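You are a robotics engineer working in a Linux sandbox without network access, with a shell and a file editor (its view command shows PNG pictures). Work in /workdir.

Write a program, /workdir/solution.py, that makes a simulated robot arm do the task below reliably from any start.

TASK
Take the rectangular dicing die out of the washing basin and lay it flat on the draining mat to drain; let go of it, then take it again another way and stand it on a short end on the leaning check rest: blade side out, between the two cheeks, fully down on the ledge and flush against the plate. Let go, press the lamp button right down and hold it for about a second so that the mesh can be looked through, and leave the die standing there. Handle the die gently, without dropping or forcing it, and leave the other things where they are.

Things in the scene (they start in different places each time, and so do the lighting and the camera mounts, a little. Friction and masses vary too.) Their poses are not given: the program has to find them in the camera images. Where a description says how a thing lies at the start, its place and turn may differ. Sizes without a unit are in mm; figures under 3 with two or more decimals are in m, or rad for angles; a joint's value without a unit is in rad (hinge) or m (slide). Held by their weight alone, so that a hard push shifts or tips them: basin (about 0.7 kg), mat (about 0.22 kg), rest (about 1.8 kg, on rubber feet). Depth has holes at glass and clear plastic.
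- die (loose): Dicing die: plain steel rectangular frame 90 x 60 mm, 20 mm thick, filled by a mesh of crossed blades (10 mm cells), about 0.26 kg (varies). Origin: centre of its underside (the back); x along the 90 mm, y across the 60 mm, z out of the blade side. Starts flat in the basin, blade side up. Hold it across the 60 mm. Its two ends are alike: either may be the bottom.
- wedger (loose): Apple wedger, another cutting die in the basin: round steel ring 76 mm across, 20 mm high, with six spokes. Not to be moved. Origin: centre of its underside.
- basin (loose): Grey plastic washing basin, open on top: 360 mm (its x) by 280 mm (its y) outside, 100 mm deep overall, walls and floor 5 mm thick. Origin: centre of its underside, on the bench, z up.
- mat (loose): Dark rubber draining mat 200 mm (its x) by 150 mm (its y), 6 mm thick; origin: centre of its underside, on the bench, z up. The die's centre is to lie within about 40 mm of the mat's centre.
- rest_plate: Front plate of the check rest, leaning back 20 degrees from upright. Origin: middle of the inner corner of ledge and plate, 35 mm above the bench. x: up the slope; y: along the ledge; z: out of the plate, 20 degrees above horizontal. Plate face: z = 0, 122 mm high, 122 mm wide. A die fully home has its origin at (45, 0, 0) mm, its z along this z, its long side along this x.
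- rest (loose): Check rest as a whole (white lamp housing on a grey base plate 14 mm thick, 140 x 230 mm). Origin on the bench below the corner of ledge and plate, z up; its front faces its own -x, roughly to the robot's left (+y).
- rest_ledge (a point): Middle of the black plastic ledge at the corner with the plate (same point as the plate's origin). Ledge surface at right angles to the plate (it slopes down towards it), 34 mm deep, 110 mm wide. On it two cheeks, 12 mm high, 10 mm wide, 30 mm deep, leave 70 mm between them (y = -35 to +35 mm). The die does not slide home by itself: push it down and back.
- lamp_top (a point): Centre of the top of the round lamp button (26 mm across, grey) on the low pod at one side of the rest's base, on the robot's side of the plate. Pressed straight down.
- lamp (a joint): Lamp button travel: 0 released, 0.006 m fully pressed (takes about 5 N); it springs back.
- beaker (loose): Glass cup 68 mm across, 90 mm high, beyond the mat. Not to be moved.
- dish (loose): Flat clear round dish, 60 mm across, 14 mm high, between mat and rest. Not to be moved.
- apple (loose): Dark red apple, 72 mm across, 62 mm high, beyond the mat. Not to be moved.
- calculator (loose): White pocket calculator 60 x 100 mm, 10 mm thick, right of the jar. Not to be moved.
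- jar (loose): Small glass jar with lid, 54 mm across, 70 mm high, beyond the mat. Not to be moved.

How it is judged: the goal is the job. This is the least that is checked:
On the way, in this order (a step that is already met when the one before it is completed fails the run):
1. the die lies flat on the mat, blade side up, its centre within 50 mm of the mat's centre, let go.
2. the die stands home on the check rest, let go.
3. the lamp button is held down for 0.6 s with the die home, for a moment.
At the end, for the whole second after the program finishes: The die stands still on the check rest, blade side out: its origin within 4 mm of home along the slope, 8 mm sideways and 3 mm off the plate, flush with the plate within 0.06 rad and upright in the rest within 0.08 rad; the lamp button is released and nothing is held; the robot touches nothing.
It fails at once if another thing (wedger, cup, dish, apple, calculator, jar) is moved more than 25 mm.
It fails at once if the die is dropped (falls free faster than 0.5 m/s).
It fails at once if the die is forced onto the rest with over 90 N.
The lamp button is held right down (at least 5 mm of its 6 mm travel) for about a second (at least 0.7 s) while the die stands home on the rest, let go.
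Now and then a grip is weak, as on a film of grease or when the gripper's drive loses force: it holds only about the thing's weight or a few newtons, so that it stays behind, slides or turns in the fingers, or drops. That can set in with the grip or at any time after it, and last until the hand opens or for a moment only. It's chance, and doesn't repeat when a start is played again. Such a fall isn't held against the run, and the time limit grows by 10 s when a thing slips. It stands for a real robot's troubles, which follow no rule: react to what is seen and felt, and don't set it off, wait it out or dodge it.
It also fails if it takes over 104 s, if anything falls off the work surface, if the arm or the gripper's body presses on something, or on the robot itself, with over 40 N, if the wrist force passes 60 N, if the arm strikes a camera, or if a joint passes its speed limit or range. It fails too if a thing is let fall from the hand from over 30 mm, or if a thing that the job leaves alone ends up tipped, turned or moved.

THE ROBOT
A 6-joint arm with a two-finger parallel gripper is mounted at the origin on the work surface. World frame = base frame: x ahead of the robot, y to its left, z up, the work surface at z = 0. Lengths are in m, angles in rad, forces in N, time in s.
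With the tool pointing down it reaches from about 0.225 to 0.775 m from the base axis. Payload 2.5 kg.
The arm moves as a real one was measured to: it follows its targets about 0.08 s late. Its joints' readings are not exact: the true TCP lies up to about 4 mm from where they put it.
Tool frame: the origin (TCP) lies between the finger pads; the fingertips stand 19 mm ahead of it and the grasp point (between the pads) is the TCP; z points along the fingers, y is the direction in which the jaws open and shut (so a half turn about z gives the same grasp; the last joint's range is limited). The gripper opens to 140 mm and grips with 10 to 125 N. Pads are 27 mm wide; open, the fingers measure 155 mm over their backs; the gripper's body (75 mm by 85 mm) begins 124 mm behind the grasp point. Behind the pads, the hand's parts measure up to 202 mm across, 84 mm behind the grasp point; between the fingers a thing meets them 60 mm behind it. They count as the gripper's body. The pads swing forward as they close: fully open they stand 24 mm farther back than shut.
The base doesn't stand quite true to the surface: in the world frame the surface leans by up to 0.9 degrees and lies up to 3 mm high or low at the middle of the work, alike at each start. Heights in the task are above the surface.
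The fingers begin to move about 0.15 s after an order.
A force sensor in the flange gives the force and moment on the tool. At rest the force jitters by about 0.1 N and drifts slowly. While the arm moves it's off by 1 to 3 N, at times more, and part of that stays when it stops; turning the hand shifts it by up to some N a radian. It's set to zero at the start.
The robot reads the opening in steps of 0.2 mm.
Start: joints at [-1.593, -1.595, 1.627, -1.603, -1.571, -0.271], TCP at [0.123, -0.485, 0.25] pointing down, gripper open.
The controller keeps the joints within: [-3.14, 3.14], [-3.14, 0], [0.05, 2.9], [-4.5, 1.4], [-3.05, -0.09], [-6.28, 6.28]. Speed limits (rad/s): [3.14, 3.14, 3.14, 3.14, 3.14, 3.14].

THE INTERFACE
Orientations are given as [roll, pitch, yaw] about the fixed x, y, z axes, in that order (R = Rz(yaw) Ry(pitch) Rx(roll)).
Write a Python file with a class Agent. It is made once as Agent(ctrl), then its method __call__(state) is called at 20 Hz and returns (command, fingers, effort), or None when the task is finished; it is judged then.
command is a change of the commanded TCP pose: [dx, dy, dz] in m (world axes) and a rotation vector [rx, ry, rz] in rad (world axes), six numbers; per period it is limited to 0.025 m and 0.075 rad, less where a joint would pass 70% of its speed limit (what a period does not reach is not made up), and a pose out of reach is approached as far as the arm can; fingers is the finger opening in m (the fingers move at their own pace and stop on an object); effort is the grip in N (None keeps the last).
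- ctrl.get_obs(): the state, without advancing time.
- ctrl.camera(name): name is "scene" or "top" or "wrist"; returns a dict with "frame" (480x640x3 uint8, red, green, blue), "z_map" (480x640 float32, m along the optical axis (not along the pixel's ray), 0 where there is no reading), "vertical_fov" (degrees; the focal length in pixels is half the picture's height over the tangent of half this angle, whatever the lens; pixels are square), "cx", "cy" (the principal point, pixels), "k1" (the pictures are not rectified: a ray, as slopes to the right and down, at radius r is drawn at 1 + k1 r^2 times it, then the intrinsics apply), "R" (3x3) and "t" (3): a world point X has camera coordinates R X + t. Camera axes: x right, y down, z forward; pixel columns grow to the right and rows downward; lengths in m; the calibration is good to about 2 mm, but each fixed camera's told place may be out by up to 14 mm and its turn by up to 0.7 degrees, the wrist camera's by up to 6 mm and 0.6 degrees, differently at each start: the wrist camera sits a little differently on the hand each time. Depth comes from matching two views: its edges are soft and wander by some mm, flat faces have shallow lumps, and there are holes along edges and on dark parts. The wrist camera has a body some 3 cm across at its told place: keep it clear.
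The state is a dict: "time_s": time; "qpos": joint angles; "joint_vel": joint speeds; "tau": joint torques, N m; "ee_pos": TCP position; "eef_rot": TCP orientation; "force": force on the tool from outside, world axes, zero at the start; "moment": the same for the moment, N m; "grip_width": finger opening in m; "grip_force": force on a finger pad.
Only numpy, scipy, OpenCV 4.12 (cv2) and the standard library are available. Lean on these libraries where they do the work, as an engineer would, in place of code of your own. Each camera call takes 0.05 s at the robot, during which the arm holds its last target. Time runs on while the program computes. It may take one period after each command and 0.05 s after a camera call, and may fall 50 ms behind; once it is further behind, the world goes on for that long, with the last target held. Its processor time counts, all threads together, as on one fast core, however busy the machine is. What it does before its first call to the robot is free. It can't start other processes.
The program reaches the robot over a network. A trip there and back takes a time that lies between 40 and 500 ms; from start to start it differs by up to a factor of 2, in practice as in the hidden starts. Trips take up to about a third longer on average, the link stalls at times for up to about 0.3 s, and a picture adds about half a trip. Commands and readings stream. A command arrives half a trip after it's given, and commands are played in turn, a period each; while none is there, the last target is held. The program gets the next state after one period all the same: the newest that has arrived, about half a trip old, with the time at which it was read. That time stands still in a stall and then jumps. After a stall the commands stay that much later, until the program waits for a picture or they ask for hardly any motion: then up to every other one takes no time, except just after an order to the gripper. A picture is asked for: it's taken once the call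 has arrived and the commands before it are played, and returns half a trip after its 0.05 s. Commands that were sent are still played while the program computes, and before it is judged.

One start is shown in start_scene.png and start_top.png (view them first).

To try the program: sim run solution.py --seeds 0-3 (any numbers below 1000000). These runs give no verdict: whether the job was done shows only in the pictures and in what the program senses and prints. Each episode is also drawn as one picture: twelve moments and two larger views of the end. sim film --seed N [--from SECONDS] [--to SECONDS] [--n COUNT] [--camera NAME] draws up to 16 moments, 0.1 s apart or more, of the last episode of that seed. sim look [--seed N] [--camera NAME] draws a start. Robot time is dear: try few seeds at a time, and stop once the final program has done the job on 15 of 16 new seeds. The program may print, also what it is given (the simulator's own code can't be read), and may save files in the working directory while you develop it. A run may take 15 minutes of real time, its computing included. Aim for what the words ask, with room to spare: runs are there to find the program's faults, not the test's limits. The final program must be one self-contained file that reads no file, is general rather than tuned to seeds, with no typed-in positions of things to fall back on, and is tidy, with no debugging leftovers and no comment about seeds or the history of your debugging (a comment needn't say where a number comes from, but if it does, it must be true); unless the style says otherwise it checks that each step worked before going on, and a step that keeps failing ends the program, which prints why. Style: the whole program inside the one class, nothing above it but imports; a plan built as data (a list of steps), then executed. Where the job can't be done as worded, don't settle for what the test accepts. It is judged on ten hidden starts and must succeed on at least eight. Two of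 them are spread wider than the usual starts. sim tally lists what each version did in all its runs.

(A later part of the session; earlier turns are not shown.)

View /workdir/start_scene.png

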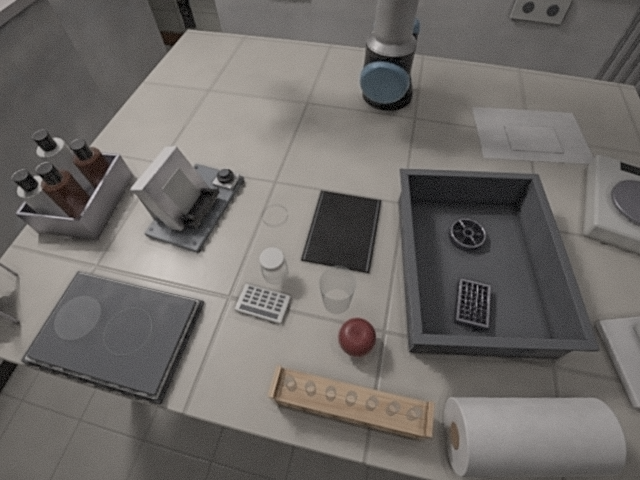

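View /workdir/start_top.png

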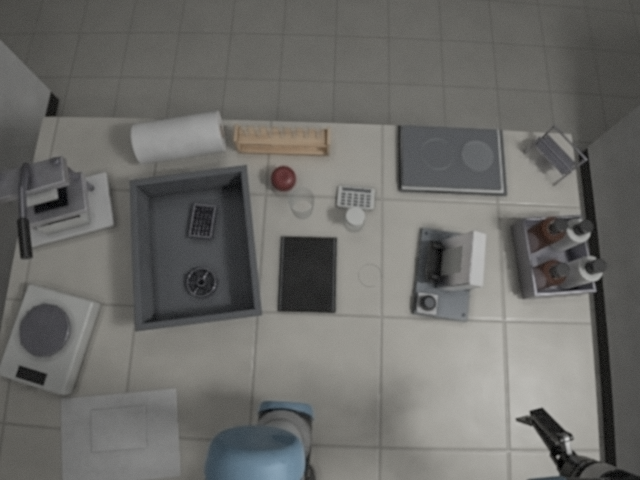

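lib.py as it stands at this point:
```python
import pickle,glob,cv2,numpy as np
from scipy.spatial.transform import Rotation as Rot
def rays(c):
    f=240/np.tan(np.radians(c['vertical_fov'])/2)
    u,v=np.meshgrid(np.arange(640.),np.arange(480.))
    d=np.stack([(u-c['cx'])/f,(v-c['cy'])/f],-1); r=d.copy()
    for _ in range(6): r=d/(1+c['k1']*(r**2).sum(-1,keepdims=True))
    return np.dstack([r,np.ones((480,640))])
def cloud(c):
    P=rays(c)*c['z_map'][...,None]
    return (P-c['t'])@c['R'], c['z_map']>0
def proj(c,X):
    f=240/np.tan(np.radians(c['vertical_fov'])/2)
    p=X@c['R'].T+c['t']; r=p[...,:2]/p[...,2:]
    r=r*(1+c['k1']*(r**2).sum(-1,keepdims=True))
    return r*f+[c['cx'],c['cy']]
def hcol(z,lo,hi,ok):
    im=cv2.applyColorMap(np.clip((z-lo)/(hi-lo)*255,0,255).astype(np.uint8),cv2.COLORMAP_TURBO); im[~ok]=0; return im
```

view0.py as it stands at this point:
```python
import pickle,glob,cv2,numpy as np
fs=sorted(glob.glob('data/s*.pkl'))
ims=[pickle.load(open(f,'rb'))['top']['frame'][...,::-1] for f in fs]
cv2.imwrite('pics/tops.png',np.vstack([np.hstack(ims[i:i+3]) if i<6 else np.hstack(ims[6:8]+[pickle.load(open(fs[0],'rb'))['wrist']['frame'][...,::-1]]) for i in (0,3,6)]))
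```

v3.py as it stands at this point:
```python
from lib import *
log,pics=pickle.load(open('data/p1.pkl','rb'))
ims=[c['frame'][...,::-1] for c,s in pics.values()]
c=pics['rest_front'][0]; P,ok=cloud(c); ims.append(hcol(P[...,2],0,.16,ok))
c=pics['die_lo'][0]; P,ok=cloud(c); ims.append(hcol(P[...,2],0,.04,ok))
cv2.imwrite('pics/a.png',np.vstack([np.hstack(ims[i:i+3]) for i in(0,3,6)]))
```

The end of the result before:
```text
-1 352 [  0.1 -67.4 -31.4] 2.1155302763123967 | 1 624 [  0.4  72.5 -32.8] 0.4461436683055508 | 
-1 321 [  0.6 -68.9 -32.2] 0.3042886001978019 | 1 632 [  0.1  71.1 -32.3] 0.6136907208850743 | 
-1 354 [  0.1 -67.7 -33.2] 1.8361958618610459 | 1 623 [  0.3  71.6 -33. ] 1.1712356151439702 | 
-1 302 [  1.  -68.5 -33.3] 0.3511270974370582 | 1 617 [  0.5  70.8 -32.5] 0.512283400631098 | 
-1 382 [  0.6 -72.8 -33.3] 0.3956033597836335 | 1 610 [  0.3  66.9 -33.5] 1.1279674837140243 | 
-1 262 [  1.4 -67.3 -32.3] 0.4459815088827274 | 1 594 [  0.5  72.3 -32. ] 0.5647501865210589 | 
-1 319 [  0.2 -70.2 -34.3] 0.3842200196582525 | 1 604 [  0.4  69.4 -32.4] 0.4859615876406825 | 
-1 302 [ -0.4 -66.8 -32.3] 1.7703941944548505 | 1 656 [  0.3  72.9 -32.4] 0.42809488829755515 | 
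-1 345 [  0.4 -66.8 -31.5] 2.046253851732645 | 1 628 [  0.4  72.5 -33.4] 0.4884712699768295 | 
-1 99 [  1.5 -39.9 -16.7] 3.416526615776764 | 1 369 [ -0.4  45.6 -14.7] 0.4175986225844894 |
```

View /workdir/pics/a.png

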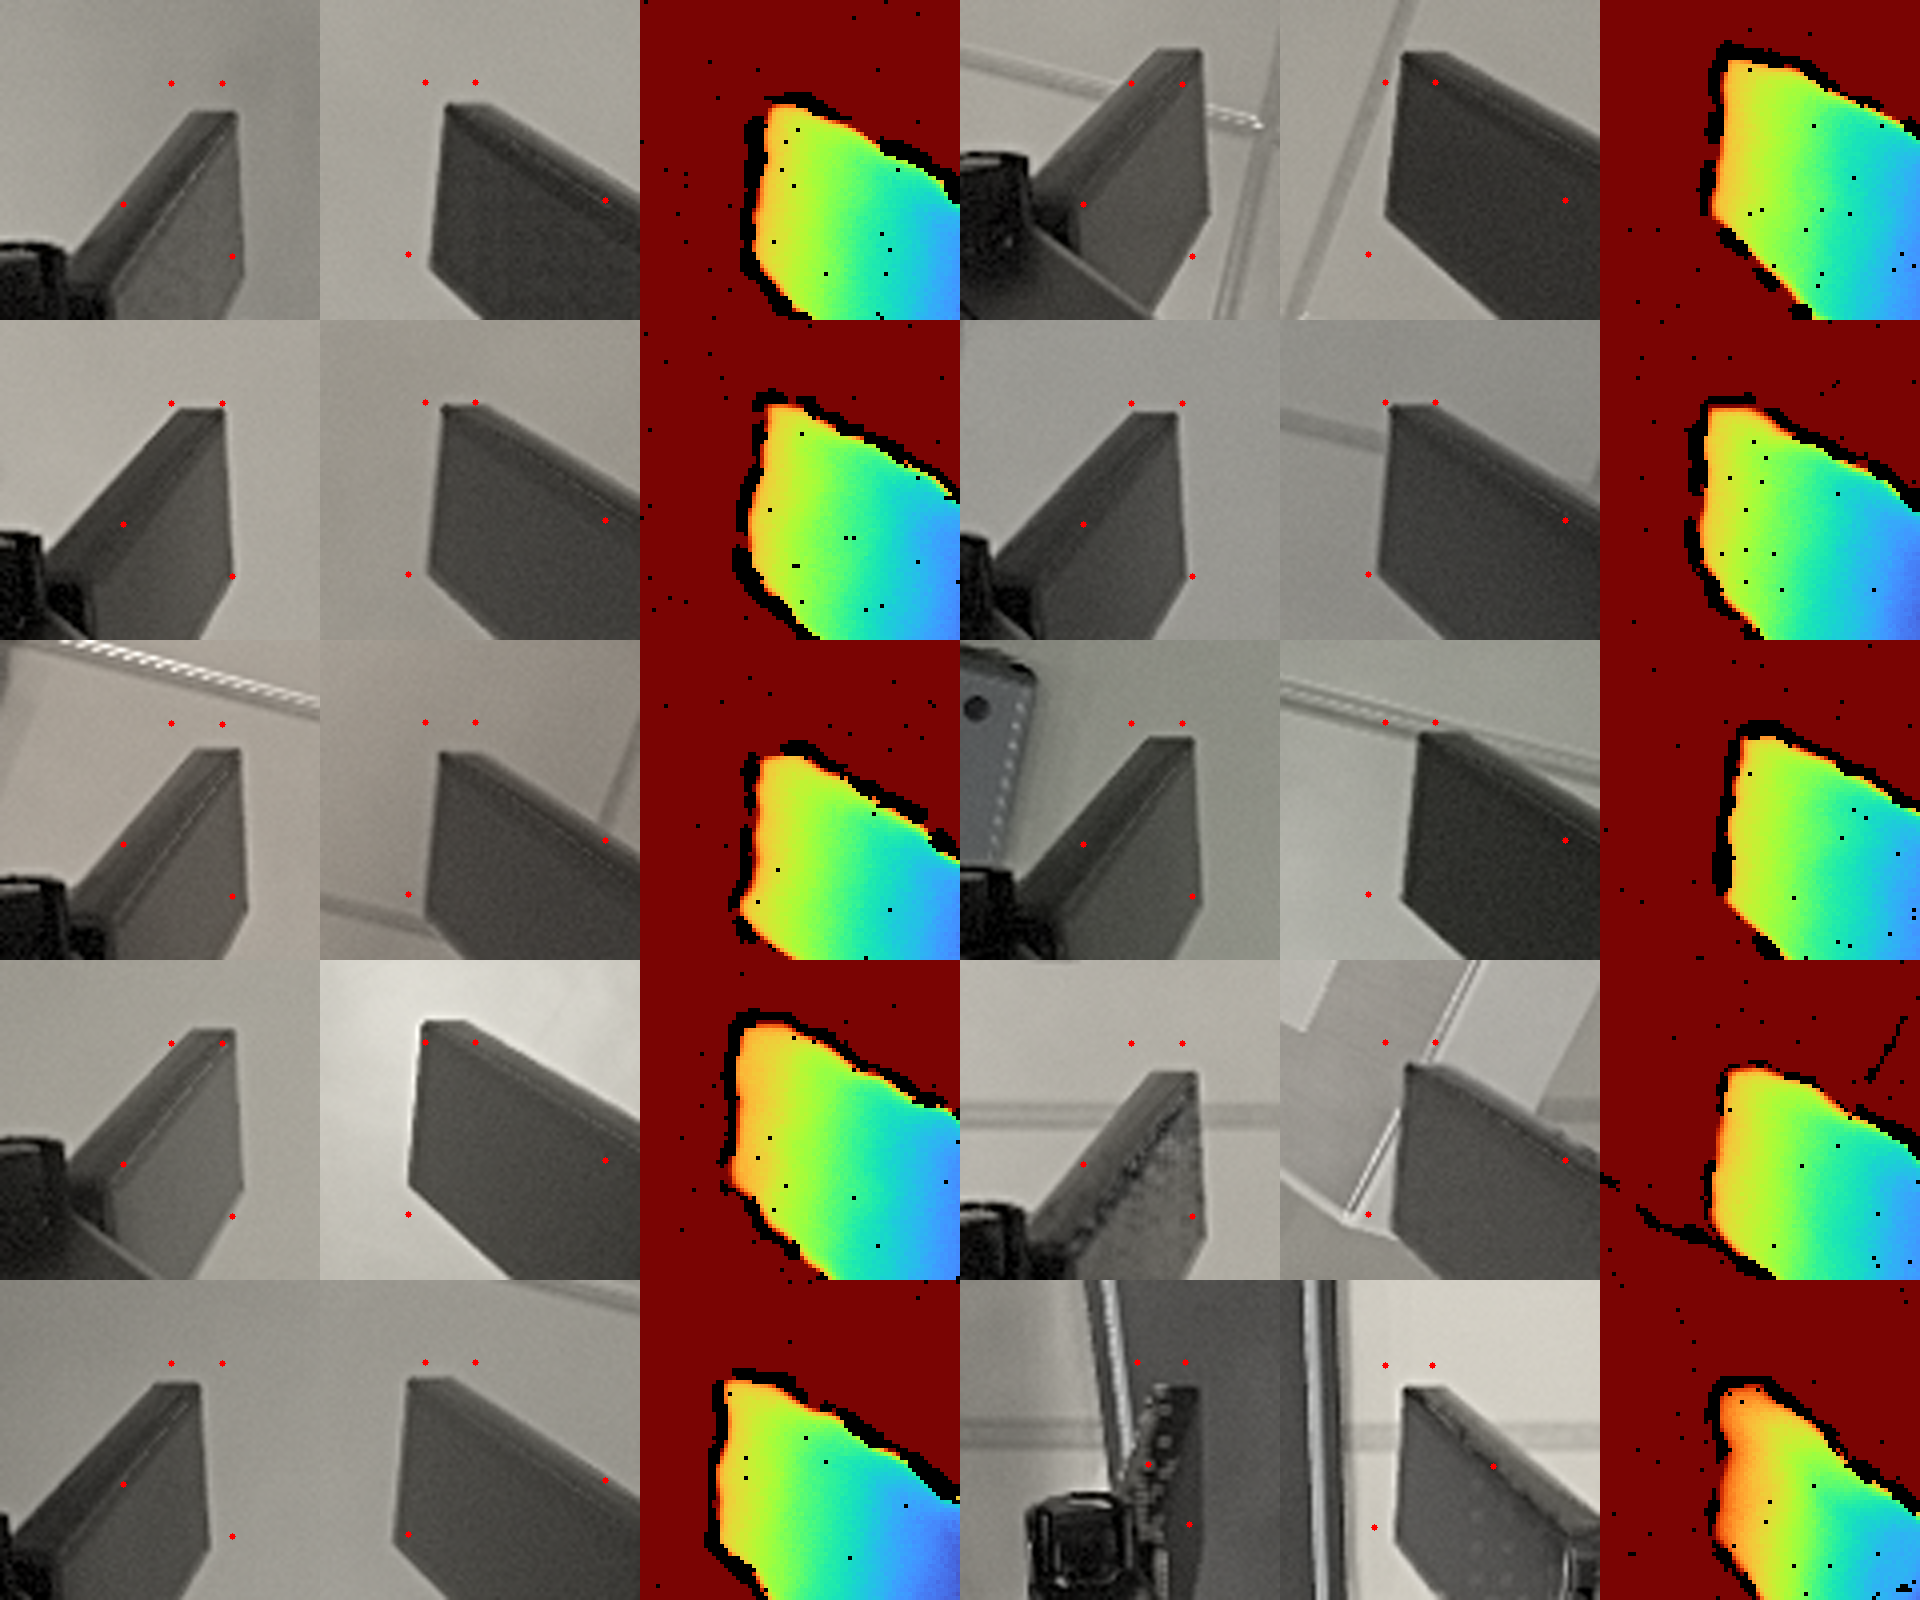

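```bash
cd /workdir; cat > head.txt <<'E'
import itertools
from collections import deque
from types import SimpleNamespace

import cv2
import numpy as np
from scipy.optimize import least_squares, minimize
from scipy.spatial.transform import Rotation


class Agent:
E
cat > percep.txt <<'E'
    # ------------------------------------------------------------------ geometry

    @staticmethod
    def frame(origin=(0, 0, 0), rotvec=(0, 0, 0)):
        """4x4 pose(s) from an origin and a rotation vector."""
        origin, rotvec = np.asarray(origin, float), np.array(rotvec, float)
        pose = np.zeros(np.broadcast_shapes(origin.shape, rotvec.shape)[:-1] + (4, 4))
        pose[..., :3, :3] = Rotation.from_rotvec(rotvec).as_matrix()
        pose[..., :3, 3] = origin
        pose[..., 3, 3] = 1
        return pose

    @staticmethod
    def axes(origin, x, z):
        """Pose with the given z axis and its x axis as near to x as can be."""
        z = np.asarray(z) / np.linalg.norm(z)
        y = np.cross(z, x)
        y /= np.linalg.norm(y)
        return np.vstack([np.column_stack([np.cross(y, z), y, z, origin]), [0, 0, 0, 1]])

    @staticmethod
    def local(pose, points):
        """World points in the coordinates of a pose."""
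        return (points - pose[:3, 3]) @ pose[:3, :3]

    @staticmethod
    def world(pose, points):
        return np.asarray(points) @ pose[:3, :3].T + pose[:3, 3]

    @staticmethod
    def yaw(pose):
        return np.arctan2(pose[1, 0], pose[0, 0])

    @staticmethod
    def box(x, y, length, width):
        return (abs(x) < length / 2) & (abs(y) < width / 2)

    @staticmethod
    def pad_setback(opening):
        """How far the pads stand behind their shut place: they swing on 100 mm links."""
        return 0.1 * (0.9988 - np.sqrt(1 - (opening / 0.2 - 0.049) ** 2))

    def flatten(self, pose, points, bands):
        """Move and tilt a pose so that its xy plane fits the points that lie near it."""
        for band in bands:
            near = self.local(pose, points)
            near = near[abs(near[:, 2]) < band]
            if len(near) < 50:
                return None
            a, b, c = np.linalg.lstsq(np.c_[near[:, :2], np.ones(len(near))], near[:, 2], rcond=None)[0]
            pose = pose @ self.axes((0, 0, c), (1, 0, 0), (-a, -b, 1))
        return pose

    # ------------------------------------------------------------------ pictures

    def picture(self, name):
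        """Take a picture: log brightness, world points, and the camera's model."""
        raw = self.ctrl.camera(name)
        focal = 240 / np.tan(np.radians(raw["vertical_fov"]) / 2)
        if name not in self.rays:
            matrix = np.array([[focal, 0, raw["cx"]], [0, focal, raw["cy"]], [0, 0, 1]])
            pixels = np.mgrid[0:480:2, 0:640:2][::-1].reshape(2, -1).T.astype(np.float32)
            slopes = cv2.undistortPoints(pixels[:, None], matrix, np.array([raw["k1"], 0, 0, 0]))
            self.rays[name] = np.c_[slopes[:, 0], np.ones(len(pixels))]
        camera = np.eye(4)
        camera[:3, :3], camera[:3, 3] = raw["R"].T, -raw["R"].T @ raw["t"]
        if name == "wrist":
            camera = camera @ self.mount_fix
        depth = raw["z_map"][::2, ::2].ravel()
        gray = np.log(cv2.cvtColor(raw["frame"], cv2.COLOR_RGB2GRAY).astype(np.float32) + 20)
        return SimpleNamespace(
            camera=camera, focal=focal, centre=(raw["cx"], raw["cy"]), k1=raw["k1"],
            gray=cv2.GaussianBlur(gray, (0, 0), 0.8), soft=cv2.GaussianBlur(gray, (0, 0), 1.5),
            points=self.world(camera, (self.rays[name] * depth[:, None])[depth > 0]))

    @staticmethod
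    def sample(view, image, poses, points):
        """Image values at model points (N, 3), for each of the model's poses (K, 4, 4)."""
        poses = (np.linalg.inv(view.camera) @ poses).astype(np.float32)
        seen = poses[:, :3, :3] @ points.T.astype(np.float32) + poses[:, :3, 3:]
        u, v = seen[:, 0] / seen[:, 2], seen[:, 1] / seen[:, 2]
        scale = np.float32(view.focal) * (1 + np.float32(view.k1) * (u * u + v * v))
        return cv2.remap(image, u * scale + np.float32(view.centre[0]), v * scale + np.float32(view.centre[1]),
                         cv2.INTER_LINEAR, borderMode=cv2.BORDER_REPLICATE)

    @staticmethod
    def edge(start, end, to_dark, count):
        """Pairs of (bright, dark) points on either side of a straight edge; given in mm."""
        line = np.linspace(start, end, count)
        return np.stack([line - to_dark, line + to_dark], axis=1) / 1000

    def contrast(self, view, image, poses, pairs):
        """How well the (bright, dark) pairs of a model show at each pose: -1 to 1."""
        values = self.sample(view, image, poses, pairs.reshape(-1, 3))
        return np.tanh((values[:, ::2] - values[:, 1::2]) / 0.6).mean(axis=1)

    def align(self, view, pose, pairs, search):
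        """Fit a model to a picture: a grid search, then a local one.

        search maps each free coordinate (0-2 shifts, 3-5 turns, in the pose's own axes)
        to (reach, step). Returns the pose and its contrast."""
        free = list(search)
        steps = np.array([step for _, step in search.values()])

        def moved(units):
            change = np.zeros((len(units), 6))
            change[:, free] = units * steps
            return pose @ self.frame(change[:, :3], change[:, 3:])

        counts = [round(reach / step) for reach, step in search.values()]
        grid = np.array(list(itertools.product(*(range(-n, n + 1) for n in counts))), float)
        start = grid[np.argmax(self.contrast(view, view.soft, moved(grid), pairs))]
        best = minimize(lambda units: -self.contrast(view, view.gray, moved(units[None]), pairs)[0], start,
                        method="Nelder-Mead",
                        options=dict(initial_simplex=np.vstack([start, start + 0.5 * np.eye(len(free))]),
                                     xatol=0.03, fatol=1e-3, maxfev=250))
        return moved(best.x[None])[0], -best.fun

    def height_map(self, view, plane, cell, radius):
        """Highest point per cell in a square around a plane's origin; NaN where nothing was seen."""
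        size = 2 * round(radius / cell) + 1
        points = self.local(plane, view.points)
        index = np.round(points[:, :2] / cell).astype(int) + size // 2
        keep = (index >= 0).all(axis=1) & (index < size).all(axis=1) & (points[:, 2] < 0.17)
        heights = np.full(size * size, -np.inf)
        np.maximum.at(heights, index[keep] @ (size, 1), points[keep, 2])
        return np.where(np.isfinite(heights), heights, np.nan).reshape(size, size)

    def match(self, plane, cell, radius, yaws, parts, count=1):
        """Search maps for a shape at any place and yaw; returns the best (pose, score) pairs.

        Each part is (map, region(x, y)); the score is the mean share of the regions that
        their maps fill."""
        half = round(radius / cell)
        gx, gy = np.mgrid[-half:half + 1, -half:half + 1] * cell
        maps = [layer.astype(np.float32) for layer, _ in parts]
        scores = np.zeros((len(yaws),) + maps[0].shape, np.float32)
        for score, yaw in zip(scores, yaws):
            x, y = gx * np.cos(yaw) + gy * np.sin(yaw), gy * np.cos(yaw) - gx * np.sin(yaw)
            for layer, (_, region) in zip(maps, parts):
                kernel = region(x, y).astype(np.float32)
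                score += cv2.filter2D(layer, -1, kernel / kernel.sum() / len(parts), borderType=cv2.BORDER_CONSTANT)
        found = []
        for _ in range(count):
            k, i, j = np.unravel_index(np.argmax(scores), scores.shape)
            place = (np.array([i, j]) - len(maps[0]) // 2) * cell
            found.append((plane @ self.frame((*place, 0), (0, 0, yaws[k])), float(scores[k, i, j])))
            scores[:, max(i - half, 0):i + half, max(j - half, 0):j + half] = 0
        return found

    def bench_under(self, view, place):
        """The bench's plane around a place, as this picture shows it."""
        points = view.points[::3]
        points = points[(np.linalg.norm(points[:, :2] - place[:2], axis=1) < 0.3) & (abs(points[:, 2]) < 0.03)]
        return self.flatten(self.frame((*place[:2], 0)), points, (0.015, 0.008, 0.004, 0.002, 0.002))

    # ------------------------------------------------------------------ finding things

    def find_layout(self, view):
        """Rough poses and scores of basin, mat and rest from the top camera."""
        cell, radius = 0.008, 0.68
        plane = self.flatten(self.frame((0.45, 0, 0)), view.points[::7], (0.04, 0.02, 0.01, 0.006, 0.004))
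        height = self.height_map(view, plane, cell, radius)
        half = len(height) // 2
        cells = np.c_[np.mgrid[-half:half + 1, -half:half + 1].reshape(2, -1).T * cell, np.zeros(height.size)]
        gray = self.sample(view, view.gray, plane[None], cells).reshape(height.shape)
        low = abs(height) < 0.016
        dark = (gray < np.median(gray[low]) - 0.55) & ~(abs(height) > 0.02)
        box, half_turn = self.box, np.radians(np.arange(-90, 90, 6))
        basin, = self.match(plane, cell, 0.24, half_turn, [
            (abs(height - 0.095) < 0.025, lambda x, y: box(x, y, 0.37, 0.29) & ~box(x, y, 0.345, 0.265)),
            (abs(height) < 0.04, lambda x, y: box(x, y, 0.30, 0.22))])
        dark &= ~box(*self.local(basin[0], self.world(plane, cells)).T[:2], 0.38, 0.30).reshape(height.shape)
        mat, = self.match(plane, cell, 0.15, half_turn, [
            (dark, lambda x, y: box(x, y, 0.2, 0.15)),
            (low & ~dark, lambda x, y: box(x, y, 0.235, 0.185) & ~box(x, y, 0.2, 0.15))])
        rest, = self.match(plane, cell, 0.16, np.radians(np.arange(-162, -12, 6)), [
            (abs(height - 0.14) < 0.025, lambda x, y: box(x - 0.062, y, 0.05, 0.12)),
            (abs(height - 0.045) < 0.018, lambda x, y: box(x + 0.015, y, 0.03, 0.10) | box(x + 0.021, y + 0.11, 0.03, 0.03)),
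            (abs(height - 0.016) < 0.009, lambda x, y: box(x, y - 0.078, 0.09, 0.018) | box(x - 0.035, y + 0.11, 0.04, 0.05)),
            (abs(height) < 0.008, lambda x, y: box(x + 0.072, y + 0.025, 0.025, 0.23))])
        return dict(basin=basin, mat=mat, rest=rest)

    def find_fingertips(self, view, tool, opening):
        """Pose of the hand as the wrist camera sees it, from the outlines of the fingertips."""
        tip, pairs = 1000 * (self.TIP - self.pad_setback(opening)), []
        for side in (-1, 1):
            inner, outer = side * 500 * opening, side * (500 * opening + 7)
            pairs += [self.edge((11, inner, tip), (-11, inner, tip), (0, side * 0.8, 0), 12),
                      self.edge((13.2, inner + side, tip), (13.2, outer - side, tip), (-0.8, 0, 0), 8),
                      self.edge((13.2, outer, tip - 3), (13.2, outer, tip - 30), (-0.8, 0, 0), 8),
                      self.edge((-13.2, inner, tip - 3), (-13.2, inner, tip - 25), (0.8, 0, 0), 8)]
        return self.align(view, tool, np.vstack(pairs),
                          {0: (0.009, 0.001), 1: (0.009, 0.001), 2: (0.006, 0.002), 5: (0, 0.01)})

    def find_plate(self, view, guess):
        """Pose of the rest's plate: its plane from depth, its place from its window and ledge."""
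        bench = self.bench_under(view, guess[:3, 3])
        plate = guess
        for bands in ((0.03, 0.015, 0.006), (0.004, 0.002)):
            near = self.local(plate, view.points)
            plate = self.flatten(plate, view.points[self.box(near[:, 0] - 0.065, near[:, 1], 0.07, 0.07)], bands)
            if plate is None or bench is None:
                return None, 0
        plate = self.axes(plate[:3, 3], bench[:3, 2], plate[:3, 2])
        plate = plate @ self.frame(((0.035 - self.local(bench, plate[:3, 3])[2]) / np.cos(self.LEAN), 0, 0))
        pairs = [self.edge((0, -28, 0), (0, 28, 0), (-1, 0, 0), 16),
                 self.edge((85, -28, 0), (85, 28, 0), (1, 0, 0), 16)]
        for side in (-1, 1):
            pairs += [self.edge((18, side * 33, 0), (80, side * 33, 0), (0, side, 0), 20),
                      self.edge((2, side * 34, 0), (10, side * 34, 0), (0, side * 1.5, 0), 6),
                      self.edge((0, side * 55, 8), (0, side * 55, 32), (0, -side, 0), 8)]
        return self.align(view, plate, np.vstack(pairs), {0: (0.006, 0.001), 1: (0.035, 0.001)})

    def find_button(self, view, rest):
        """Centre of the button's top: the highest round patch on the pod beside the plate."""
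        points = self.local(rest, view.points)
        points = points[self.box(points[:, 0] + 0.021, points[:, 1] + 0.11, 0.06, 0.06) & (points[:, 2] < 0.07)]
        if len(points) < 100:
            return None
        cap = points[points[:, 2] > np.percentile(points[:, 2], 95) - 0.002]
        return self.world(rest, np.median(cap, axis=0))

    def mesh_pairs(self):
        """The die's face about its middle: bright frame and blades around 8 x 5 dark cells."""
        pairs = []
        for x, y in itertools.product((np.arange(8) - 3.5) * 10.25, (np.arange(5) - 2) * 10.4):
            for dx, dy in ((5.125, 0), (-5.125, 0), (0, 5.2), (0, -5.2)):
                bar = 1.3 if abs(x + dx) > 40 or abs(y + dy) > 25 else 1.0
                pairs.append([(x + bar * dx, y + bar * dy, 0), (x + 0.5 * dx, y + 0.5 * dy, 0)])
        return np.array(pairs) / 1000

    def find_flat_die(self, view, place):
        """Pose of the middle of the upper face of the die, lying flat somewhere around a place."""
        bench = self.bench_under(view, place)
        if bench is None:
            return None, 0
        cell, box = 0.004, self.box
        height = self.height_map(view, bench, cell, 0.24)
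        raised = abs(height - 0.022) < 0.011
        fits = []
        for pose, _ in self.match(bench, cell, 0.07, np.radians(np.arange(-90, 90, 10)), [
                (raised, lambda x, y: box(x, y, 0.092, 0.062) & ~box(x, y, 0.076, 0.046)),
                (height < 0.011, lambda x, y: box(x, y, 0.116, 0.086) & ~box(x, y, 0.098, 0.068))], count=3):
            fits.append(self.align(view, pose @ self.frame((0, 0, 0.024)), self.mesh,
                                   {0: (0.009, 0.0015), 1: (0.009, 0.0015), 5: (0.14, 0.035), 2: (0, 0.004)}))
        return max(fits, key=lambda fit: fit[1])
E
cat > t1.py <<'E'
from lib import *
import time
np.set_printoptions(precision=4,suppress=True,linewidth=170)
exec(open('head.txt').read()+"    TIP=.019; LEAN=np.radians(20)\n"+open('percep.txt').read())
class C:
    def camera(s,n): return s.d
A=Agent(); A.ctrl=C(); A.rays={}; A.mount_fix=np.eye(4); A.mesh=A.mesh_pairs()
def pic(c,n): A.ctrl.d=c; return A.picture(n)
def toolof(st):
    T=np.eye(4); T[:3,:3]=Rot.from_euler('xyz',st['eef_rot']).as_matrix(); T[:3,3]=st['ee_pos']; return T
def six(T): return np.r_[T[:3,3]*1000,np.degrees(Rot.from_matrix(T[:3,:3]).as_rotvec())].round(1)
if __name__=='__main__':
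  for f in sorted(glob.glob('data/s*.pkl')):
    d=pickle.load(open(f,'rb')); t=time.time(); L=A.find_layout(pic(d['top'],'top')); t1=time.time()
    print({k:(v[0][:2,3].round(3).tolist(),round(np.degrees(A.yaw(v[0]))),round(v[1],2)) for k,v in L.items()},round(t1-t,2))
    T=toolof(d['st']); v=pic(d['wrist'],'wrist'); t=time.time(); H,s=A.find_fingertips(v,T,.14); print('   ',six(np.linalg.inv(T)@H),s,time.time()-t)
  log,pics=pickle.load(open('data/p1.pkl','rb'))
  for k,(c,st) in pics.items():
    T=toolof(st); v=pic(c,'wrist'); H,s=A.find_fingertips(v,T,st['grip_width']); print(k,six(np.linalg.inv(T)@H),s)
  d=pickle.load(open(sorted(glob.glob('data/s*.pkl'))[0],'rb')); L=A.find_layout(pic(d['top'],'top'))
  T=toolof(d['st']); v=pic(d['wrist'],'wrist'); H,s=A.find_fingertips(v,T,.14)
  A.mount_fix=np.linalg.inv(v.camera)@T@np.linalg.inv(H)@v.camera
  g=L['rest'][0]@A.frame((0,0,.035),(0,-np.radians(70),0))
  for k in('rest_top','rest_front','rest_near'):
    v=pic(pics[k][0],'wrist'); t=time.time(); P,s=A.find_plate(v,g); r=P@np.linalg.inv(A.frame((0,0,.035),(0,-np.radians(70),0))); print(k,six(r),s,time.time()-t,A.local(r,A.find_button(v,r)))
  for k in('mat','die_hi','die_lo'):
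    v=pic(pics[k][0],'wrist'); t=time.time(); P,s=A.find_flat_die(v,L['basin'][0][:3,3]); print(k,six(P),s,time.time()-t)
E
python3 t1.py
```

```text
{'basin': ([0.482, 0.304], 0, 0.97), 'mat': ([0.434, 0.008], 6, 0.93), 'rest': ([0.506, -0.408], -108, 0.96)} 0.6
    [-2.8  2.5 -2.5  0.   0.  -0.4] 0.5956864953041077 0.03713870048522949
{'basin': ([0.538, 0.248], 0, 0.91), 'mat': ([0.546, -0.072], -6, 0.95), 'rest': ([0.482, -0.328], -108, 0.97)} 0.56
    [ 0.7  1.1 -3.7 -0.   0.  -0.1] 0.6638149619102478 0.02554154396057129
{'basin': ([0.514, 0.232], -18, 0.9), 'mat': ([0.506, -0.072], 0, 0.95), 'rest': ([0.474, -0.328], -96, 0.95)} 0.52
    [-3.8  2.4 -0.6  0.  -0.   0.4] 0.5730099081993103 0.021348953247070312
{'basin': ([0.57, 0.232], -6, 0.92), 'mat': ([0.49, -0.04], 6, 0.94), 'rest': ([0.538, -0.328], -90, 0.96)} 0.52
    [ 2.1  1.1  3.5 -0.  -0.  -0.5] 0.6256076097488403 0.022725820541381836
{'basin': ([0.53, 0.328], 0, 0.94), 'mat': ([0.498, -0.008], -6, 0.94), 'rest': ([0.482, -0.408], -84, 0.95)} 0.53
    [-1.8 -3.  -2.1 -0.  -0.  -0.2] 0.6198543906211853 0.025488853454589844
{'basin': ([0.538, 0.264], -12, 0.95), 'mat': ([0.578, -0.088], 0, 0.94), 'rest': ([0.498, -0.296], -96, 0.97)} 0.5
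    [ 4.9  2.7  1.1  0.  -0.   0.3] 0.6693804264068604 0.01784825325012207
{'basin': ([0.474, 0.304], 0, 0.95), 'mat': ([0.538, -0.064], 6, 0.95), 'rest': ([0.49, -0.368], -108, 0.95)} 0.49
    [ 0.2 -0.2 -3.1  0.   0.  -0.3] 0.6546880006790161 0.021048545837402344
{'basin': ([0.482, 0.304], 0, 0.91), 'mat': ([0.586, -0.08], -12, 0.97), 'rest': ([0.426, -0.312], -90, 0.98)} 0.49
    [ 0.   2.8 -5.4 -0.  -0.  -0.2] 0.6822004318237305 0.015728235244750977
rest_top [-2.9  2.5 -2.3 -0.  -0.  -0.3] 0.5687265992164612
rest_front [-2.9  2.3 -3.3 -0.  -0.  -0.4] 0.3362818956375122
rest_near [-2.4  2.  -4.8  0.  -0.   0. ] 0.2696801424026489
btn [ -0.2  -4.9 -12.9   0.    0.    3.4] 0.1457279771566391
mat [-3.   2.7 -1.7  0.   0.  -0.4] 0.49420738220214844
die_hi [-2.7  2.6 -2.5  0.  -0.  -0.3] 0.5131753087043762
die_lo [-2.7  2.6 -2.5 -0.   0.  -0.4] 0.5094270706176758
rest_top [ 488.2 -412.5    1.9   -0.4    0.4 -112.1] 0.47931531071662903 0.026560544967651367 [-0.0245 -0.104   0.0435]
rest_front [ 488.2 -415.6    5.5   -1.    -0.3 -112.6] 0.4129377007484436 0.02564215660095215 [-0.0273 -0.1049  0.0431]
rest_near [ 488.6 -415.1    5.    -1.    -0.2 -112.7] 0.43273815512657166 0.02144765853881836 [-0.0253 -0.1047  0.0434]
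mat [402.8 316.6  23.    1.1   0.4   3.4] 0.09912313520908356 0.1401822566986084
die_hi [557.7 329.   15.8  -0.6   1.   18.9] 0.9430028796195984 0.11653971672058105
die_lo [557.4 328.9  16.5  -0.9   1.3  19.2] 0.8539371490478516 0.21793913841247559
```

```bash
cd /workdir; cat > main1.txt <<'E'
    TIP=.019; LEAN=np.radians(20); SLANT=np.radians(35); DT=.05
    def __init__(self, ctrl):
        self.ctrl=ctrl; self.rays={}; self.mount_fix=np.eye(4); self.mesh=self.mesh_pairs()
        self.opening=.14; self.effort=50; self.program=None; self.history=deque(maxlen=6)
    def __call__(self,state):
        self.state=state; self.history.append(state)
        if self.program is None:
            self.target=np.r_[state['ee_pos'],state['eef_rot']]; self.target[3]%=2*np.pi
            self.program=self.run()
        c=next(self.program,None)
        return None if c is None else (c,self.opening,self.effort)
    def tool(self):
        return self.frame(self.target[:3],Rotation.from_euler('xyz',self.target[3:]).as_rotvec())
    def command(self,target):
        turn=Rotation.from_euler('xyz',target[3:])*Rotation.from_euler('xyz',self.target[3:]).inv()
        shift=target[:3]-self.target[:3]; self.target=target
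        yield np.r_[shift,turn.as_rotvec()]
    def wait(self,s):
        for _ in range(round(s/self.DT)): yield from self.command(self.target)
    def move(self,*poses,speed=.4):
        start=last=self.target; legs=[]; begin=0; prev=0
        for p in poses:
            goal=np.r_[p[:3,3],Rotation.from_matrix(p[:3,:3]).as_euler('xyz')]; goal[3]%=2*np.pi
            d=goal-last; last=goal; L=np.linalg.norm(d[:3])
            T=max(1.5*L/speed,1.5*np.linalg.norm(d[3:])/1.3,np.sqrt(6*L/1.5),.15)
            begin+=prev-.35*min(prev,T); prev=T; legs.append((begin,T,d))
        for t in np.arange(1,np.ceil((begin+prev)/self.DT)+1)*self.DT:
            sh=[np.clip((t-b)/T,0,1) for b,T,_ in legs]
            yield from self.command(start+sum((3*s*s-2*s**3)*d for s,(_,_,d) in zip(sh,legs)))
    def settle(self):
        for _ in range(30):
            if np.linalg.norm(self.state['ee_pos']-self.target[:3])<.0003 and abs(self.state['joint_vel']).max()<.01: return
            yield from self.wait(self.DT)
        print('unsettled',self.state['ee_pos']-self.target[:3])
    def force(self): return np.mean([s['force'] for s in self.history],0)
    def touch(self,d,reach,limit,speed=.005,back=True):
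        yield from self.settle(); yield from self.wait(.2); zero=self.force(); p0=self.target[:3].copy(); tr=[]
        for _ in range(round(reach/speed/self.DT)):
            yield from self.command(self.target+np.r_[d*speed*self.DT,0,0,0])
            f=-(self.state['force']-zero)@d; tr.append((round((self.state['ee_pos']-p0)@d*1000,1),round(f,1)))
            if f>limit: break
        at=(self.state['ee_pos']-self.target[:3])@d
        if back: yield from self.command(self.target+np.r_[d*at,0,0,0])
        for _ in range(10):
            yield from self.wait(.05); f=-(self.state['force']-zero)@d; tr.append((round((self.state['ee_pos']-p0)@d*1000,1),round(f,1)))
        print('touch',self.state['time_s'],round((self.target[:3]-p0)@d*1000,1),' '.join('%s:%s'%t for t in tr))
    def fingers(self,w):
        self.opening=w; yield from self.wait(.4)
        for _ in range(40):
            ws=[s['grip_width'] for s in self.history][-3:]
            if np.ptp(ws)<.0003 and (abs(ws[-1]-w)<.002 or self.state['grip_force']>5): break
            yield from self.wait(.05)
        print('fingers',self.state['time_s'],self.state['grip_width'],self.state['grip_force'])
    def grip(self,slant):
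        # tool pose in the frame of the die's upper face
        low=(self.TIP-self.pad_setback(.06))*np.cos(slant)+.0135*np.sin(slant)
        return self.frame((-.006*np.sin(slant),0,low-.017),(0,-slant,0))@self.frame(rotvec=(np.pi,0,0))
    def look(self):
        yield from self.settle()
        return self.picture('wrist')
    def down(self,p,yaw): return self.frame(p,(0,0,yaw))@self.frame(rotvec=(np.pi,0,0))
    def run(self):
        F=self.frame; inv=np.linalg.inv; up=lambda h:F((0,0,h)); flip=F(rotvec=(0,0,np.pi))
        six=lambda T:np.r_[T[:3,3]*1000,np.degrees(Rotation.from_matrix(T[:3,:3]).as_rotvec())].round(1)
        L=self.find_layout(self.picture('top')); v=self.picture('wrist'); T=self.tool()
        H,s=self.find_fingertips(v,T,.14); self.mount_fix=inv(v.camera)@T@inv(H)@v.camera; print('cal',six(inv(T)@H),s)
        RP=F((0,0,.035),(0,-np.radians(70),0)); plate=L['rest'][0]@RP
        HOME=F((.045,0,.02),(0,0,np.pi)); G=self.grip(self.SLANT)
        yield from self.move(up(.05)@plate@F((.03,0,.05))@HOME@G)
        v=yield from self.look(); plate,s=self.find_plate(v,plate); rest=plate@inv(RP); btn=self.find_button(v,rest); print('rest',six(rest),s,self.local(rest,btn))
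        b=L['basin'][0][:3,3]
        yield from self.move(self.down((b[0]+.02,b[1],.2),0))
        v=yield from self.look(); die,s=self.find_flat_die(v,b); print('die',six(die),s)
        if np.cos(self.yaw(die)-.3)<0: die=die@flip
        self.opening=.088; G0=self.grip(0)
        yield from self.move(up(.06)@die@G0)
        v=yield from self.look(); d2,s=self.align(v,die,self.mesh,{0:(.004,.001),1:(.004,.001),5:(0,.02),2:(0,.003)}); print('die',six(inv(die)@d2),s); die=d2
        yield from self.move(die@G0,speed=.15); yield from self.settle()
        yield from self.fingers(.04)
        yield from self.move(up(.125)@die@G0)
        S6={0:(.003,.001),1:(.003,.001),2:(0,.003),3:(0,.03),4:(0,.03),5:(0,.02)}
        v=yield from self.look(); e=self.tool()@inv(G0); d2,s=self.align(v,e,self.mesh,S6); print('inhand',six(inv(e)@d2),s)
        m=L['mat'][0][:3,3].copy(); bench=self.bench_under(v,m)
        spot=self.axes(bench[:3,3],(np.cos(.7),np.sin(.7),0),die[:3,2])@up(.026)
        yield from self.move(up(.125)@spot@G0,up(.008)@spot@G0)
        yield from self.touch(np.array([0,0,-1.]),.02,4)
        placed=self.tool()@inv(G0)
        yield from self.fingers(.088)
        yield from self.move(up(.04)@placed@G0,placed@G@F((0,0,-.05)))
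        v=yield from self.look(); die,s=self.align(v,placed,self.mesh,{0:(.004,.001),1:(.004,.001),5:(0,.02),2:(0,.003)}); print('onmat',six(inv(placed)@die),s)
        yield from self.move(die@G,speed=.15); yield from self.settle()
        yield from self.fingers(.04)
        yield from self.move(up(.05)@die@G)
        v=yield from self.look(); e=self.tool()@inv(G); d2,s=self.align(v,e,self.mesh,S6); print('inhand',six(inv(e)@d2),s)
        yield from self.move(up(.1)@die@G,plate@F((.03,0,.06))@HOME@G,plate@F((.022,0,.015))@HOME@G)
        v=yield from self.look(); e=self.tool()@inv(G); d2,s=self.align(v,e,self.mesh,S6); print('inhand',six(inv(e)@d2),s)
        yield from self.move(plate@F((.005,0,.005))@HOME@G,speed=.05)
        yield from self.touch(-plate[:3,2],.012,3)
        yield from self.touch(-plate[:3,0],.012,5)
        print('seated',six(inv(plate@HOME)@self.tool()@inv(G)))
        yield from self.fingers(.088)
        yield from self.move(self.tool()@F((0,0,-.05)),speed=.15)
        v=yield from self.look(); d2,s=self.align(v,plate@HOME,self.mesh,S6); print('home',six(inv(plate@HOME)@d2),s)
        yield from self.move(self.tool()@F((0,0,-.03)))
        self.opening=0; P=self.down(btn+[0,0,self.TIP],self.yaw(rest)+np.pi)
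        yield from self.move(up(.07)@P,up(.005)@P)
        v=yield from self.look()
        yield from self.touch(np.array([0,0,-1.]),.018,9)
        yield from self.wait(.6); self.picture('scene')
        yield from self.move(up(.1)@P)
        v=yield from self.look()
E
cat > dbg.txt <<'E'


import pickle, time
_A = Agent
class Agent(_A):
    def __init__(s, ctrl):
        s._log=[]; s._pics=[]
        class C:
            def camera(_, n):
                d=ctrl.camera(n); s._pics.append((n,d,s.state,s.tool(),s.mount_fix.copy())); return d
            get_obs=ctrl.get_obs
        super().__init__(C())
    def __call__(s, st):
        r=super().__call__(st); s._log.append((st,s.target.copy(),s.opening))
        if r is None or st['time_s']>102 and not hasattr(s,'_d'):
            s._d=1; n='/workdir/data/r%d.pkl'%(time.time()*100%1e8); pickle.dump((s._log,s._pics),open(n,'wb')); print(n)
        return r
E
cat head.txt main1.txt percep.txt dbg.txt > dev.py; sim run dev.py --seeds 0-1
```

```text
seed 0: ran (43.64 s, 0.33 s of it while the program computed)
  peaks (forces smoothed over 0.04 s; joint_speed as a share of its limit): {'wrist_N': 25.77, 'joint_speed': 0.44}
  printed:
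    cal [-2.8  2.5 -2.6 -0.  -0.  -0.4] 0.5959413647651672
    rest [ 4.886e+02 -4.153e+02  5.300e+00 -7.000e-01 -1.000e-01 -1.129e+02] 0.4146218001842499 [-0.02485516 -0.1058224   0.04249166]
    die [557.5 328.6  11.7  -0.6   0.9  19. ] 0.9583654403686523
    die [ 0.3  0.3  6.  -0.   0.   0.1] 0.8228504061698914
    fingers 9.75 0.057730000000000004 55.208993765409105
    inhand [-0.7  0.3  1.6 -0.6 -5.1  0.2] 0.6351805925369263
    touch 16.1167 10.3 0.2:-0.1 0.2:-0.1 0.2:-0.0 0.3:0.3 0.5:-0.1 0.7:-0.2 1.0:-0.1 1.2:-0.1 1.5:-0.0 1.8:-0.2 2.0:0.0 2.2:-0.2 2.5:0.5 2.7:0.1 3.0:0.0 3.1:0.4 3.5:0.2 3.7:-0.0 3.9:-0.2 4.2:0.2 4.5:0.2 4.7:0.1 4.9:-0.1 5.2:0.0 5.5:0.1 5.7:-0.1 5.9:-0.4 6.2:-0.2 6.5:-0.2 6.6:-0.4 7.0:-0.5 7.3:-0.6 7.5:-0.1 7.8:-0.3 8.0:-0.0 8.3:-0.0 8.5:0.1 8.7:-0.1 9.0:-0.1 9.2:-0.0 9.5:-0.4 9.7:-0.1 10.0:-0.4 10.2:3.4 10.3:9.2 10.5:24.8 10.5:25.6 10.4:9.6 10.3:4.9 10.3:5.3 10.3:5.3 10.3:5.8 10.3:5.8 10.3:5.9 10.3:5.7
    fingers 16.6667 0.08809 0.0
    onmat [ 1.5  2.6 -2.9 -0.  -0.  -0.2] 0.9139472246170044
    fingers 19.6333 0.057960000000000005 50.35221211886892
    inhand [ 0.6  0.4 -0.1  1.  -0.9  0.5] 0.7806650400161743
    unsettled [-7.74617494e-05  1.71546558e-04 -3.62593643e-04]
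    inhand [ 0.6  0.3 -2.1  3.8 -8.1  0.2] 0.3749963939189911
    unsettled [-8.80104269e-05  1.74307317e-04 -3.71047929e-04]
    touch 28.9333 5.8 0.0:0.2 -0.0:-0.0 -0.0:-0.0 -0.0:-0.0 -0.0:-0.0 0.2:-0.3 0.2:-0.1 0.3:-0.1 0.4:0.1 0.7:0.2 0.9:-0.0 1.2:0.1 1.4:0.5 1.7:0.3 1.9:0.6 2.2:0.1 2.4:0.1 2.7:-0.1 3.0:0.1 3.2:-0.0 3.5:-0.1 3.7:-0.3 3.9:-0.1 4.2:0.1 4.4:0.1 4.7:0.1 4.9:-0.0 5.2:-0.2 5.4:0.7 5.7:2.6 5.8:4.4 5.8:5.5 5.8:5.5 5.8:5.5 5.8:5.5 6.6:11.5 6.8:11.1 6.3:3.3 5.9:0.7 5.7:0.1 5.7:0.3
    unsettled [-8.39389455e-05  1.78388098e-04 -3.69981575e-04]
    touch 33.4417 9.4 0.4:0.1 0.4:0.0 0.4:0.1 0.4:0.1 0.6:0.2 0.8:0.6 1.1:0.4 1.4:-0.0 1.6:-0.0 1.9:0.5 2.1:0.3 2.3:-0.2 2.6:0.2 2.8:0.4 3.1:0.3 3.4:0.4 3.6:0.4 3.8:0.3 4.1:0.3 4.4:0.5 4.5:0.4 4.8:0.4 5.1:0.7 5.2:0.6 5.2:0.6 5.2:0.6 5.2:0.6 6.1:0.1 6.2:0.4 6.3:0.7 6.5:0.5 6.7:0.5 7.0:0.4 7.2:0.3 7.5:0.6 7.7:0.4 7.9:0.3 8.2:0.4 8.5:0.7 8.8:0.7 9.0:0.8 9.2:2.5 9.2:3.3 9.3:4.7 9.4:5.9 9.5:8.0 9.5:9.6 9.6:11.1 9.6:12.0 9.6:11.2 9.4:3.7 9.3:2.6 9.2:2.9 9.2:2.7 9.2:3.1
    seated [ 4.4 -0.  -0.8 -0.   0.   0. ]
    fingers 33.9917 0.08809 0.0
    home [ 3.6  0.6 -1.4 -3.8  1.5 -0.8] 0.4641924798488617
    touch 40.3167 11.5 -0.0:0.1 -0.0:0.1 0.0:0.1 0.2:0.3 0.4:0.4 0.6:0.1 0.8:-0.0 1.1:-0.1 1.4:0.2 1.6:0.2 1.8:0.4 2.1:0.4 2.3:0.4 2.5:0.7 2.9:0.0 3.1:0.1 3.3:-0.1 3.5:0.6 3.8:-0.1 4.1:0.1 4.4:-0.2 4.6:0.1 4.8:0.2 5.0:0.4 5.3:1.6 5.5:1.6 5.7:1.6 6.0:1.8 6.2:1.9 6.5:2.0 6.7:2.3 7.0:2.0 7.2:2.4 7.5:2.6 7.7:2.7 8.0:2.9 8.2:3.1 8.4:3.1 8.7:3.2 8.8:3.1 9.1:3.4 9.4:3.7 9.7:3.8 9.9:3.9 10.1:4.4 10.4:4.2 10.6:4.3 10.8:4.8 11.1:5.0 11.3:5.2 11.5:10.6 11.6:16.8 11.7:19.0 11.4:7.9 11.2:4.8 11.2:4.7 11.2:4.7 11.2:4.6 11.2:4.7 11.2:4.7 11.2:4.6
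    /workdir/data/r21751777.pkl
seed 1: ran (47.56 s, 0.3 s of it while the program computed)
  peaks (forces smoothed over 0.04 s; joint_speed as a share of its limit): {'wrist_N': 24.83, 'joint_speed': 0.52}
  printed:
    cal [-1.8 -3.  -1.9  0.  -0.  -0.2] 0.6219415664672852
    rest [ 4.845e+02 -4.353e+02  5.200e+00 -9.000e-01 -4.000e-01 -8.750e+01] 0.41436561942100525 [-0.02626134 -0.10445143  0.04405626]
    die [ 6.189e+02  2.915e+02  1.490e+01 -8.000e-01  3.000e-01 -5.000e+00] 0.7652245759963989
    die [ 0.2  0.9  2.7 -0.  -0.  -0.1] 0.8097476959228516
    fingers 10.95 0.057730000000000004 54.04224853407868
    inhand [-1.  -0.1  0.2  0.6 -3.2  0.3] 0.7048057317733765
    unsettled [-2.24286998e-04  6.51416790e-05 -2.34462316e-04]
    touch 19.1583 13.7 0.2:0.0 0.2:-0.1 0.2:-0.1 0.2:0.0 0.4:0.2 0.7:0.1 0.9:0.0 1.1:0.1 1.4:0.1 1.7:0.3 1.9:0.4 2.2:-0.0 2.4:0.3 2.6:0.6 2.9:0.4 3.1:0.1 3.4:0.1 3.6:0.2 3.8:0.3 4.1:0.3 4.4:0.6 4.6:0.3 4.9:0.2 5.1:0.2 5.3:0.4 5.6:0.5 5.9:0.4 6.2:0.4 6.4:0.5 6.7:0.4 6.9:0.0 7.1:0.7 7.4:0.0 7.6:-0.2 7.9:-0.1 8.2:0.1 8.3:0.1 8.3:0.1 8.9:0.1 9.1:-0.2 9.3:0.2 9.5:0.2 9.8:0.2 10.0:0.3 10.3:0.3 10.6:0.1 10.8:0.3 11.0:0.6 11.2:0.3 11.6:0.6 11.8:0.5 12.0:0.4 12.3:0.5 12.5:0.7 12.8:0.6 13.0:0.6 13.3:0.7 13.5:0.1 13.7:5.9 13.8:17.9 13.9:20.8 13.9:27.4 13.8:9.5 13.7:5.7 13.7:6.2 13.7:6.7 13.7:6.7 13.7:6.6 13.7:6.8
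    fingers 19.7667 0.08809 0.0
    onmat [ 0.9  1.9 -4.6 -0.   0.  -0.1] 0.8072236776351929
    fingers 22.8583 0.057730000000000004 48.95707905292511
    inhand [ 0.8  0.3 -0.8  1.4  1.   0.1] 0.711275577545166
    unsettled [-0.0001362   0.00023624 -0.00053931]
    inhand [  2.9  -0.9  -9.   -4.6 -17.4  -0.1] 0.30284595489501953
    unsettled [-0.00014784  0.00023854 -0.000536  ]
    touch 32.4167 6.3 -0.1:-0.0 -0.1:0.0 -0.1:-0.2 -0.0:-0.0 0.0:-0.1 0.3:0.1 0.5:0.2 0.8:0.2 1.0:-0.1 1.3:0.0 1.5:-0.3 1.8:-0.1 2.0:-0.3 2.3:-0.2 2.6:-0.3 2.8:-0.1 3.0:0.1 3.3:-0.7 3.5:-0.1 3.8:-0.5 4.0:-0.3 4.2:-0.4 4.6:-0.5 4.8:-0.7 5.1:-0.2 5.3:-0.3 5.5:-0.4 5.8:-0.3 6.1:-0.1 6.3:4.3 6.4:10.3 6.6:10.3 6.7:7.6 6.4:-0.1 6.3:-0.3 6.2:-0.2 6.2:-0.2 6.2:-0.1 6.2:-0.3 6.2:-0.1
    unsettled [-0.00014018  0.00023957 -0.00053316]
    touch 36.7167 9.0 0.6:0.1 0.6:0.0 0.6:0.2 0.6:0.2 0.7:0.3 0.9:-0.1 1.2:0.2 1.4:0.4 1.7:0.5 2.0:0.8 2.2:0.4 2.5:0.3 2.7:0.1 2.9:0.2 3.2:0.3 3.5:0.4 3.7:0.6 3.9:0.6 4.2:0.2 4.5:0.5 4.7:0.6 4.9:0.4 5.1:0.6 5.4:0.4 5.7:0.5 6.0:0.7 6.2:0.7 6.4:0.6 6.7:0.4 7.0:0.6 7.2:0.6 7.5:0.4 7.7:0.7 7.9:0.7 8.1:0.6 8.4:0.7 8.7:0.8 8.9:1.7 8.9:2.8 9.0:4.1 9.0:5.6 9.1:8.0 9.2:9.6 9.1:8.9 9.0:4.4 9.0:3.5 9.0:3.7 9.0:3.8 9.0:3.8 9.0:3.9 9.0:3.5
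    seated [ 4.  -0.  -1.3 -0.   0.  -0. ]
    fingers 37.3167 0.08809 0.0
    home [ 3.9  0.2 -1.7 -1.6  2.4 -1.1] 0.42817750573158264
    touch 44.0417 12.6 -0.0:-0.1 0.0:0.1 -0.0:-0.0 0.0:-0.1 0.2:-0.2 0.4:-0.1 0.6:0.1 0.9:0.1 1.1:-0.1 1.4:0.3 1.6:-0.1 1.9:0.2 2.2:0.4 2.4:0.4 2.6:0.2 2.9:0.5 3.1:0.5 3.4:0.6 3.6:0.1 3.8:-0.0 4.0:0.2 4.4:0.3 4.7:0.6 4.9:0.1 5.1:0.4 5.4:0.0 5.6:0.5 5.9:0.3 6.1:0.2 6.3:1.8 6.6:1.7 6.8:1.7 7.0:2.2 7.3:2.3 7.5:2.3 7.7:2.3 7.9:2.3 8.2:2.6 8.5:2.3 8.7:2.6 9.0:2.4 9.1:2.9 9.4:2.4 9.7:2.8 10.0:2.7 10.2:3.1 10.4:3.1 10.6:3.5 10.9:3.6 11.1:3.9 11.4:3.8 11.6:4.0 11.9:4.2 12.1:4.3 12.4:5.1 12.5:9.0 12.6:11.3 12.8:18.6 12.9:21.2 12.9:22.6 12.4:4.2 12.3:4.2 12.2:4.1 12.2:3.9 12.3:4.1 12.3:4.1 12.3:4.2
    /workdir/data/r21752531.pkl
seed 0 drawn, picture: /workdir/pics/film_11_0.png
seed 1 drawn, picture: /workdir/pics/film_11_1.png
2 run
```

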